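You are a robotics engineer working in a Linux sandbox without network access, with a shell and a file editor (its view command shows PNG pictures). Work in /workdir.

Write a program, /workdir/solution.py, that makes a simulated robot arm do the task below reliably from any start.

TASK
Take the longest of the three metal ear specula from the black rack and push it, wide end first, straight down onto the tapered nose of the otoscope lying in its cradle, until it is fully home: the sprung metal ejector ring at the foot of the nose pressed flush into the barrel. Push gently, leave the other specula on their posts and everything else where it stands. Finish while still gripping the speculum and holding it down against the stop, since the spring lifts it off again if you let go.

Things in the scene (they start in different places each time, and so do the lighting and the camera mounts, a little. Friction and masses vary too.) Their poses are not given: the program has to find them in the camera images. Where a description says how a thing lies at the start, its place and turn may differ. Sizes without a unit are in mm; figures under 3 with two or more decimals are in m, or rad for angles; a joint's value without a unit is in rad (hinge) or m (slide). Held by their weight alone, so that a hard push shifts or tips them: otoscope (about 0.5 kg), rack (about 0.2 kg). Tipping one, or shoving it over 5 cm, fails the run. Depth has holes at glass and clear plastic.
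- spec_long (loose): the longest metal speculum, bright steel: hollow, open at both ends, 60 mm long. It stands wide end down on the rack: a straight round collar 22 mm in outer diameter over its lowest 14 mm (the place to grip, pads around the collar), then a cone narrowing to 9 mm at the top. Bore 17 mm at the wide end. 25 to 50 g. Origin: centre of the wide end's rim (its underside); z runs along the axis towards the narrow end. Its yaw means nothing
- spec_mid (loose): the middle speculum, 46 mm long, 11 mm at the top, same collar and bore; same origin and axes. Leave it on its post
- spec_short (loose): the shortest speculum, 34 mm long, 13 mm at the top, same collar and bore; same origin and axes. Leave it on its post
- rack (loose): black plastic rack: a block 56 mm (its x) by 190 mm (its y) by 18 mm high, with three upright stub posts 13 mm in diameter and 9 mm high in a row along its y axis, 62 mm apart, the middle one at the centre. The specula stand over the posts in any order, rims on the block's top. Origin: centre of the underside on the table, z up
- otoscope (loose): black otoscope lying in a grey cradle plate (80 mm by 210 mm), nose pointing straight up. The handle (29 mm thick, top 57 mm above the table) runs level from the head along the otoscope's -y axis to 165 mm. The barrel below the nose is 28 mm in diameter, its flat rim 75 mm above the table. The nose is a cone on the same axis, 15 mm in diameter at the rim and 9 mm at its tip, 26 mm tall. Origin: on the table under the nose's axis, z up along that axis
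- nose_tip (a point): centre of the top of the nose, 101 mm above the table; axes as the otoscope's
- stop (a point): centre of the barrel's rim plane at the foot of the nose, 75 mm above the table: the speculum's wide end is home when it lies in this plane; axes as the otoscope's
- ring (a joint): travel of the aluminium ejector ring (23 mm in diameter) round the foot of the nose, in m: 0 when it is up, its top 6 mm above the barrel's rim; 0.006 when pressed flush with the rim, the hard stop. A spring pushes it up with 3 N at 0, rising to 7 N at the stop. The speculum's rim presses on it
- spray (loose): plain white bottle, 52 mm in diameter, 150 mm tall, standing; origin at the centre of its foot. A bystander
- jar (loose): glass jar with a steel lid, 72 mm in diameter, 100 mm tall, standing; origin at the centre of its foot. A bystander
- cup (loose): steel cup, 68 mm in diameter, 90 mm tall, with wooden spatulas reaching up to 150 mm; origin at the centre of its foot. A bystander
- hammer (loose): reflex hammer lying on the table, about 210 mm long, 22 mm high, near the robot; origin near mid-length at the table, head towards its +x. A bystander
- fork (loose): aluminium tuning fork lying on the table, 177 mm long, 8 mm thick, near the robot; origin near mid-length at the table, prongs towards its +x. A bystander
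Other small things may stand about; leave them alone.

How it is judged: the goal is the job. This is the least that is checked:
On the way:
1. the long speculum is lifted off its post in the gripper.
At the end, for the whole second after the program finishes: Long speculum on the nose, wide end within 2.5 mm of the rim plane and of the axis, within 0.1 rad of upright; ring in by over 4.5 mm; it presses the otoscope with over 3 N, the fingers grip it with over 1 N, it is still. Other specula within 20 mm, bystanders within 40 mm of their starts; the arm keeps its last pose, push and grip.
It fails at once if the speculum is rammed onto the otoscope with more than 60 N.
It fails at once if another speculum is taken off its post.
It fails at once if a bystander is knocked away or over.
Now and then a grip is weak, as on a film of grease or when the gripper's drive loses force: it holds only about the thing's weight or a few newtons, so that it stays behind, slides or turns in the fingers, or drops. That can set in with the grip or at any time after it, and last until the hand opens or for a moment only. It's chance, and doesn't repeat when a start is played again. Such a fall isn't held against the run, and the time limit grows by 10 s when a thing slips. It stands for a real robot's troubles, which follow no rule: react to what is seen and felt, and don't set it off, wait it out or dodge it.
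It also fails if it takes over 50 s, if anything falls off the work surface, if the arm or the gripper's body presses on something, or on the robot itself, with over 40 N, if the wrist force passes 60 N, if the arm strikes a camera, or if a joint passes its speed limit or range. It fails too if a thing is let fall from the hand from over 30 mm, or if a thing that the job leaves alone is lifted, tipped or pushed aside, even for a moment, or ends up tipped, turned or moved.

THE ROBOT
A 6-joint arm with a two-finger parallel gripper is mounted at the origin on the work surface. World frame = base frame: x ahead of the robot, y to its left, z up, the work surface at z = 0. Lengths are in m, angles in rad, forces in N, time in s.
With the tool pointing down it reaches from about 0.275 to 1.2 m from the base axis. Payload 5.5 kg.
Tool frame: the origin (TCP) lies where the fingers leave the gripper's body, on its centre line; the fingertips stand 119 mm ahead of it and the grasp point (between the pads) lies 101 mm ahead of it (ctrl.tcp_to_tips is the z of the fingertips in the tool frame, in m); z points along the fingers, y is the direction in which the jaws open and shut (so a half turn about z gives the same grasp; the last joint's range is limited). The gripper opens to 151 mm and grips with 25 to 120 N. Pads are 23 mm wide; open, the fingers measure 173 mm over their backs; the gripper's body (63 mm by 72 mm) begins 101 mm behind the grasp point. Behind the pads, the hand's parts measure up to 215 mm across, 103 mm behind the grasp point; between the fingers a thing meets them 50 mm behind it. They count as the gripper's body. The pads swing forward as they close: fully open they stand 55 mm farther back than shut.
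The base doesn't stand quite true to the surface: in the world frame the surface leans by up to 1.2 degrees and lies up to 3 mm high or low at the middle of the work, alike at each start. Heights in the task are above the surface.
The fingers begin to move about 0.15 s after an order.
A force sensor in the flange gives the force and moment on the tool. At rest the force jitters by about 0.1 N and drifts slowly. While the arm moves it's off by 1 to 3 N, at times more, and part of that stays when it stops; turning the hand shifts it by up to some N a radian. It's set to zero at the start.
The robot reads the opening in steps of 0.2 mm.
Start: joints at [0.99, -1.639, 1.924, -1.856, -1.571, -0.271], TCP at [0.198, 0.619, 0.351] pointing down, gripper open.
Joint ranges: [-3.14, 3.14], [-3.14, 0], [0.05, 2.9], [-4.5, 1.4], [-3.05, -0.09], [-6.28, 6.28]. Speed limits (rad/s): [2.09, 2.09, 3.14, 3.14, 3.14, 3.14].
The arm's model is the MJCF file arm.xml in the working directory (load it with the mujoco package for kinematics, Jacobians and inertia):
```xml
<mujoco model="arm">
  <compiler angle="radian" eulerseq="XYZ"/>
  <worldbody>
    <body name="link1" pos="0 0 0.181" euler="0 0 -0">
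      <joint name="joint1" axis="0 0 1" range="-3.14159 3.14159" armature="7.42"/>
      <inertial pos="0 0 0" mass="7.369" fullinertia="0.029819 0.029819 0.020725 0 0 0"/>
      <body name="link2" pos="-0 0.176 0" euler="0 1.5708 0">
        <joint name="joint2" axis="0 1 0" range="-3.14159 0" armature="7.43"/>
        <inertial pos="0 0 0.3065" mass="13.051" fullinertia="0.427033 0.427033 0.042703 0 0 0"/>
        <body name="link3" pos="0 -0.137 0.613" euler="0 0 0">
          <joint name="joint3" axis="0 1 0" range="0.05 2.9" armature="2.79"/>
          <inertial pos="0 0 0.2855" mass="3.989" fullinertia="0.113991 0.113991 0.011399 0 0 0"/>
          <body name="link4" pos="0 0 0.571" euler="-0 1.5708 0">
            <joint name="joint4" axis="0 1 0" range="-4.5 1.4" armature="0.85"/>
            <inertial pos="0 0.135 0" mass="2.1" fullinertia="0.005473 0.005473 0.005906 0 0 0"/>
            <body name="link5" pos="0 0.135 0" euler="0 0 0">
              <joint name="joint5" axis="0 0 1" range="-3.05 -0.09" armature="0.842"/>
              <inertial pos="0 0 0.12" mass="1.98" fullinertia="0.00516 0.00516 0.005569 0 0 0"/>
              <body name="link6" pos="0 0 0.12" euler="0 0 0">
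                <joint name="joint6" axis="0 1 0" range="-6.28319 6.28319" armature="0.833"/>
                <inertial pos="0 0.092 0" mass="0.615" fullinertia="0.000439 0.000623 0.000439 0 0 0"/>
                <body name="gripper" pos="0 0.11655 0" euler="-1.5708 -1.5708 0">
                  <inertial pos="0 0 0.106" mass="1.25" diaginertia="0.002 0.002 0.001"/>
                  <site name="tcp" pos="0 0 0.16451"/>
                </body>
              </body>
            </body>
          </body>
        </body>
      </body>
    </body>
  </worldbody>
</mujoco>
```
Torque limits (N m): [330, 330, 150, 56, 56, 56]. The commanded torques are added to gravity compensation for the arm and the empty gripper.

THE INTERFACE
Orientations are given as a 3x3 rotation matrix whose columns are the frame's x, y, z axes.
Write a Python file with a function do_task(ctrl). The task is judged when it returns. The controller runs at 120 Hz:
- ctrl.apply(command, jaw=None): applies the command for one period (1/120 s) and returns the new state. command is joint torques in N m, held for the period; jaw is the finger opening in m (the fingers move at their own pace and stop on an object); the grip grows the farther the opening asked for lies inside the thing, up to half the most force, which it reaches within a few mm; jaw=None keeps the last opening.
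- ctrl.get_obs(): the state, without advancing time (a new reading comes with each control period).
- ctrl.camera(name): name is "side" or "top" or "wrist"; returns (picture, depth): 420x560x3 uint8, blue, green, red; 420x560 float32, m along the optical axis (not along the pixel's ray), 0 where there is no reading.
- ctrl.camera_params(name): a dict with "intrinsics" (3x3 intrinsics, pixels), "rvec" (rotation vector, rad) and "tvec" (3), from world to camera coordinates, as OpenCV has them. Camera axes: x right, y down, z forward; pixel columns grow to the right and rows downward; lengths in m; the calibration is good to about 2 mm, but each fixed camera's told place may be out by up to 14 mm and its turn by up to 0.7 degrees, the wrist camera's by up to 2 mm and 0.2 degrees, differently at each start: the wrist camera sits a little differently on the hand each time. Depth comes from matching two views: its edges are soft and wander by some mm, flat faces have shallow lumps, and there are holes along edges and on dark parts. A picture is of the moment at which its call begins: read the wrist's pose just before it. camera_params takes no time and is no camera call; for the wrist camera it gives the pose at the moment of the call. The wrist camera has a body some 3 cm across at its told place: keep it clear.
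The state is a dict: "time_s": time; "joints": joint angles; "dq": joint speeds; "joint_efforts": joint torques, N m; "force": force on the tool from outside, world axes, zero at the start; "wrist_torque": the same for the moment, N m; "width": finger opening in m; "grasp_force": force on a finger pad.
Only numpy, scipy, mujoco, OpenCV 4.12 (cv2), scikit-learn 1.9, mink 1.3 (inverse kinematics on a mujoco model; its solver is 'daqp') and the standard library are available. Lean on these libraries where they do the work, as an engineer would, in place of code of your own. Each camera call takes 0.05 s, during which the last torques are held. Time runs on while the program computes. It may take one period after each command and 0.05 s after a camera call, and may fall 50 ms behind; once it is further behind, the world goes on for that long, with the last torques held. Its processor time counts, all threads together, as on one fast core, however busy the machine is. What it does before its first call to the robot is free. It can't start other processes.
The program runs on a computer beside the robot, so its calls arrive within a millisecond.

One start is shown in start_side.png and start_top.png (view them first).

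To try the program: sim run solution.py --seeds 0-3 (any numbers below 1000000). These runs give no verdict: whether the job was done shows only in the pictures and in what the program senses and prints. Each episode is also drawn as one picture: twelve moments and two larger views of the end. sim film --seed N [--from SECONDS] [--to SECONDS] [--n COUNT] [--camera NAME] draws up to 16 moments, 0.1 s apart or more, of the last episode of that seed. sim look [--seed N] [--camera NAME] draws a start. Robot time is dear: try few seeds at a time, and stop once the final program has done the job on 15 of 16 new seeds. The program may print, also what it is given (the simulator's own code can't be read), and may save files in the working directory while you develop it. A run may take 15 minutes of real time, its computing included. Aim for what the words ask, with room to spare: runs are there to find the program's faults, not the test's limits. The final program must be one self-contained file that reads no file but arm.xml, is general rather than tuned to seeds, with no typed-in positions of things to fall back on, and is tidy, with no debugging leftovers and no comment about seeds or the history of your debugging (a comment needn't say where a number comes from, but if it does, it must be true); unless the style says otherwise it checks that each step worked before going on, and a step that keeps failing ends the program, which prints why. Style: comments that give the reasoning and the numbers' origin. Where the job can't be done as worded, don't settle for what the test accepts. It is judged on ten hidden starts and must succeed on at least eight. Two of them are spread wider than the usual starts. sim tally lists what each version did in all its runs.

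View /workdir/start_side.png

View /workdir/start_top.png

```bash
cd /workdir; ls -la; sim --help; sim run --help; sim look --help; nproc; python -c "import matplotlib; print(matplotlib.__version__)"
```

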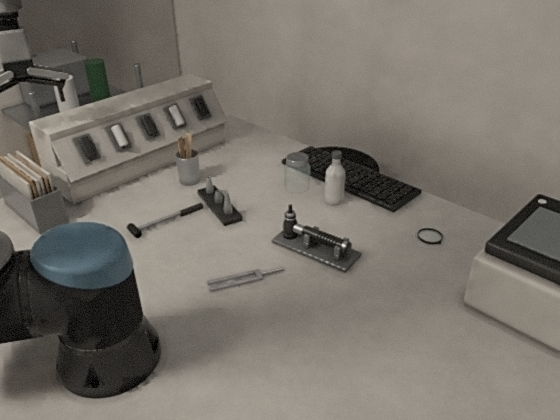

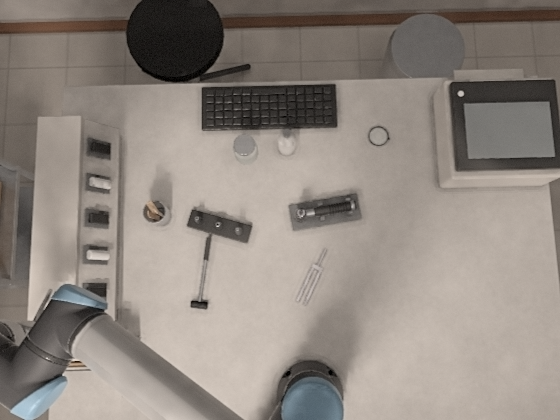

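```text
total 612
drwxr-xr-x  3 agent agent   4096 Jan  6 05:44 .
drwxr-xr-x 23 root  root    4096 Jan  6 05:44 ..
-rw-r--r--  1 agent agent   1917 Jan  1  1970 arm.xml
drwxr-xr-x  2 agent agent   4096 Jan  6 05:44 pics
-rw-r--r--  1 agent agent 324189 Jan  1  1970 start_side.png
-rw-r--r--  1 agent agent 281894 Jan  1  1970 start_top.png
usage: sim [-h] {run,look,film,tally} ...

positional arguments:
  {run,look,film,tally}

options:
  -h, --help            show this help message and exit
usage: sim run [-h] [--seeds SEEDS] [--film] program

positional arguments:
  program

options:
  -h, --help     show this help message and exit
  --seeds SEEDS
  --film
usage: sim look [-h] [--seed SEED] [--camera CAMERA]

options:
  -h, --help       show this help message and exit
  --seed SEED
  --camera CAMERA
4
Traceback (most recent call last):
  File "<string>", line 1, in <module>
    import matplotlib; print(matplotlib.__version__)
    ^^^^^^^^^^^^^^^^^
ModuleNotFoundError: No module named 'matplotlib'
```

```bash
cd /workdir; for s in 1 2 3 4 5 6; do sim look --seed $s --camera top; done; sim look --seed 1 --camera wrist; ls pics; sim film --help
```

```text
picture: /workdir/pics/look_1.png
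picture: /workdir/pics/look_2.png
picture: /workdir/pics/look_3.png
picture: /workdir/pics/look_4.png
picture: /workdir/pics/look_5.png
picture: /workdir/pics/look_6.png
picture: /workdir/pics/look_7.png
look_1.png
look_2.png
look_3.png
look_4.png
look_5.png
look_6.png
look_7.png
usage: sim film [-h] [--seed SEED] [--from START] [--to STOP] [--n N]
                [--camera CAMERA]

options:
  -h, --help       show this help message and exit
  --seed SEED
  --from START
  --to STOP
  --n N
  --camera CAMERA
```

```bash
cd /workdir; python -c "
import cv2,numpy as np
I=[cv2.imread(f'pics/look_{i}.png') for i in range(1,8)]
print([i.shape for i in I])
cv2.imwrite('m.png',np.vstack([np.hstack(I[:3]),np.hstack(I[3:6])]))"
```

View /workdir/m.png

View /workdir/pics/look_7.png

```text
[(420, 560, 3), (420, 560, 3), (420, 560, 3), (420, 560, 3), (420, 560, 3), (420, 560, 3), (420, 560, 3)]
```

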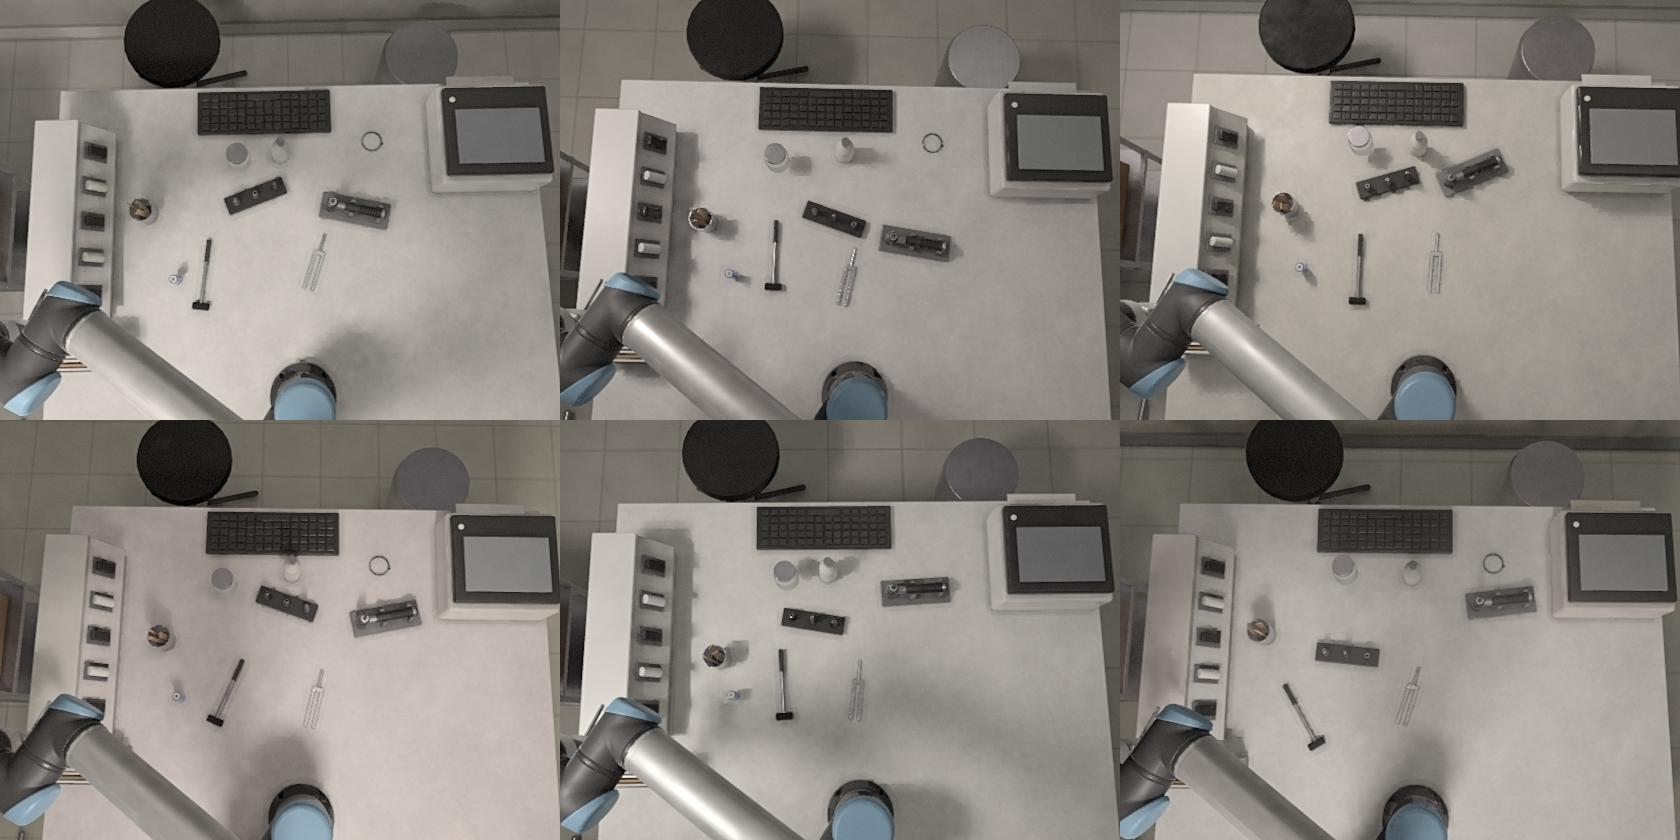

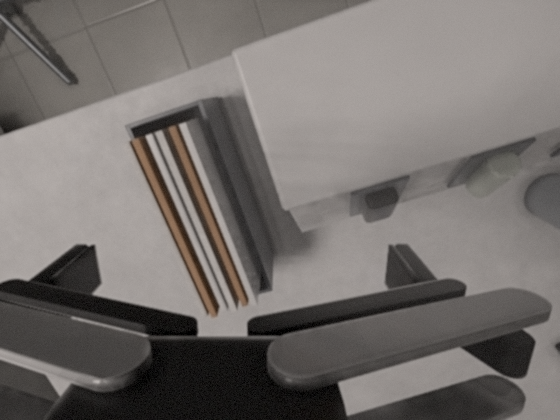

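```bash
cd /workdir; mkdir -p data; cat > dump.py <<'E'
import numpy as np, pickle, time, glob
def do_task(ctrl):
    o=ctrl.get_obs(); print(o, ctrl.tcp_to_tips)
    D={'obs':o}
    for n in ['top','side','wrist']:
        p=ctrl.camera_params(n); D[n]=(p,)+tuple(ctrl.camera(n)); print(n,p)
    pickle.dump(D,open(f'/workdir/data/start{len(glob.glob("/workdir/data/start*"))}.pk','wb'))
E
sim run dump.py --seeds 0-3; ls data pics
```

```text
seed 0: ran (1.45 s)
  peaks (forces smoothed over 0.04 s; joint_speed as a share of its limit): {'wrist_N': 0.49, 'joint_speed': 0.0}
  printed:
    {'time_s': 0.0, 'joints': array([ 0.98999475, -1.6383279 ,  1.92515772, -1.85599208, -1.57080013,
           -0.27100625]), 'dq': array([ 9.57823580e-04, -5.57168077e-04, -1.93312078e-03, -7.98784936e-04,
           -1.60203990e-03, -6.39415566e-05]), 'joint_efforts': array([ 3.09823057e-01, -4.10318056e+01, -4.70697626e+01, -4.51025613e+00,
            3.18711006e-03,  3.82756989e-03]), 'force': array([0., 0., 0.]), 'wrist_torque': array([-6.59189132e-05, -9.27500168e-04,  5.61054497e-04]), 'grasp_force': 0.0, 'width': 0.15076599999999998} 0.1187
    top {'intrinsics': array([[536.96622554,   0.        , 284.09469962],
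           [  0.        , 536.96622554, 213.27863295],
           [  0.        ,   0.        ,   1.        ]]), 'rvec': array([ 2.11805884, -2.146571  ,  0.17539803]), 'tvec': array([0.04323301, 0.52921676, 1.53165929])}
    side {'intrinsics': array([[527.53755449,   0.        , 276.84041017],
           [  0.        , 527.53755449, 211.73623054],
           [  0.        ,   0.        ,   1.        ]]), 'rvec': array([ 1.97124   , -0.84494403,  0.48370779]), 'tvec': array([-0.32952833,  0.26955351,  0.97481496])}
    wrist {'intrinsics': array([[355.33225871,   0.        , 277.40251627],
           [  0.        , 355.33225871, 208.73232108],
           [  0.        ,   0.        ,   1.        ]]), 'rvec': array([-2.78370819,  0.43457777,  0.0721438 ]), 'tvec': array([-0.01653096,  0.55134558,  0.66640544])}
seed 1: ran (1.45 s)
  peaks (forces smoothed over 0.04 s; joint_speed as a share of its limit): {'wrist_N': 0.49, 'joint_speed': 0.0}
  printed:
    {'time_s': 0.0, 'joints': array([ 0.98999774, -1.63832516,  1.92515355, -1.85599506, -1.57079928,
           -0.27099834]), 'dq': array([-3.64607549e-04,  3.75053639e-04, -1.65106902e-03, -8.24744465e-05,
            2.07787314e-03,  1.60466284e-03]), 'joint_efforts': array([ 3.11932600e-01, -4.10445620e+01, -4.70649479e+01, -4.50881146e+00,
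            1.39368691e-02,  8.99537202e-03]), 'force': array([0., 0., 0.]), 'wrist_torque': array([0.01075025, 0.00716642, 0.00405081]), 'grasp_force': 0.0, 'width': 0.15076599999999998} 0.1187
    top {'intrinsics': array([[536.96622554,   0.        , 284.09469962],
           [  0.        , 536.96622554, 213.27863295],
           [  0.        ,   0.        ,   1.        ]]), 'rvec': array([ 2.10173331, -2.14614651,  0.17123347]), 'tvec': array([0.07539265, 0.51431527, 1.5465649 ])}
    side {'intrinsics': array([[527.53755449,   0.        , 276.84041017],
           [  0.        , 527.53755449, 211.73623054],
           [  0.        ,   0.        ,   1.        ]]), 'rvec': array([ 1.964687  , -0.88490507,  0.46578966]), 'tvec': array([-0.3155106 ,  0.28608361,  0.97668285])}
    wrist {'intrinsics': array([[355.33225871,   0.        , 277.40251627],
           [  0.        , 355.33225871, 208.73232108],
           [  0.        ,   0.        ,   1.        ]]), 'rvec': array([-2.78370819,  0.43457777,  0.0721438 ]), 'tvec': array([-0.01653031,  0.55134538,  0.66640647])}
seed 2: ran (1.45 s)
  peaks (forces smoothed over 0.04 s; joint_speed as a share of its limit): {'wrist_N': 0.49, 'joint_speed': 0.0}
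  printed:
    {'time_s': 0.0, 'joints': array([ 0.99000177, -1.63832506,  1.92515547, -1.85599236, -1.57080253,
           -0.27099594]), 'dq': array([-0.00060308, -0.00081892,  0.00119804,  0.00068709,  0.00115125,
           -0.0014701 ]), 'joint_efforts': array([ 3.09858004e-01, -4.10531370e+01, -4.70701427e+01, -4.51045006e+00,
            4.06980948e-03, -7.07099614e-03]), 'force': array([0., 0., 0.]), 'wrist_torque': array([-0.00016503,  0.00156178,  0.00117773]), 'grasp_force': 0.0, 'width': 0.15076599999999998} 0.1187
    top {'intrinsics': array([[536.96622554,   0.        , 284.09469962],
           [  0.        , 536.96622554, 213.27863295],
           [  0.        ,   0.        ,   1.        ]]), 'rvec': array([ 2.15084321, -2.12024961,  0.20190414]), 'tvec': array([0.03233966, 0.53854062, 1.55826063])}
    side {'intrinsics': array([[527.53755449,   0.        , 276.84041017],
           [  0.        , 527.53755449, 211.73623054],
           [  0.        ,   0.        ,   1.        ]]), 'rvec': array([ 1.97995149, -0.86950888,  0.49973293]), 'tvec': array([-0.33340734,  0.2971578 ,  0.97959377])}
    wrist {'intrinsics': array([[355.33225871,   0.        , 277.40251627],
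           [  0.        , 355.33225871, 208.73232108],
           [  0.        ,   0.        ,   1.        ]]), 'rvec': array([-2.78370819,  0.43457777,  0.0721438 ]), 'tvec': array([-0.01652865,  0.55134375,  0.66640685])}
seed 3: ran (1.45 s)
  peaks (forces smoothed over 0.04 s; joint_speed as a share of its limit): {'wrist_N': 0.49, 'joint_speed': 0.0}
  printed:
    {'time_s': 0.0, 'joints': array([ 0.98999887, -1.6383256 ,  1.92515248, -1.8559927 , -1.57079525,
           -0.27099991]), 'dq': array([-0.00091802,  0.00099343,  0.00019123,  0.00106777, -0.00038528,
           -0.00102101]), 'joint_efforts': array([ 3.01716028e-01, -4.10675438e+01, -4.70723343e+01, -4.49953625e+00,
            8.66032775e-03, -1.45866425e-03]), 'force': array([0., 0., 0.]), 'wrist_torque': array([-0.00846308,  0.00132555,  0.00645162]), 'grasp_force': 0.0, 'width': 0.15076599999999998} 0.1187
    top {'intrinsics': array([[536.96622554,   0.        , 284.09469962],
           [  0.        , 536.96622554, 213.27863295],
           [  0.        ,   0.        ,   1.        ]]), 'rvec': array([ 2.16659426, -2.1167999 ,  0.15360721]), 'tvec': array([0.042201  , 0.50846567, 1.56878237])}
    side {'intrinsics': array([[527.53755449,   0.        , 276.84041017],
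           [  0.        , 527.53755449, 211.73623054],
           [  0.        ,   0.        ,   1.        ]]), 'rvec': array([ 1.96743316, -0.86052218,  0.51490063]), 'tvec': array([-0.3208205 ,  0.27841062,  0.96195994])}
    wrist {'intrinsics': array([[355.33225871,   0.        , 277.40251627],
           [  0.        , 355.33225871, 208.73232108],
           [  0.        ,   0.        ,   1.        ]]), 'rvec': array([-2.78370819,  0.43457777,  0.0721438 ]), 'tvec': array([-0.01653024,  0.55134509,  0.66640604])}
4 run
data:
start0.pk
start1.pk
start2.pk
start3.pk

pics:
look_1.png
look_2.png
look_3.png
look_4.png
look_5.png
look_6.png
look_7.png
```

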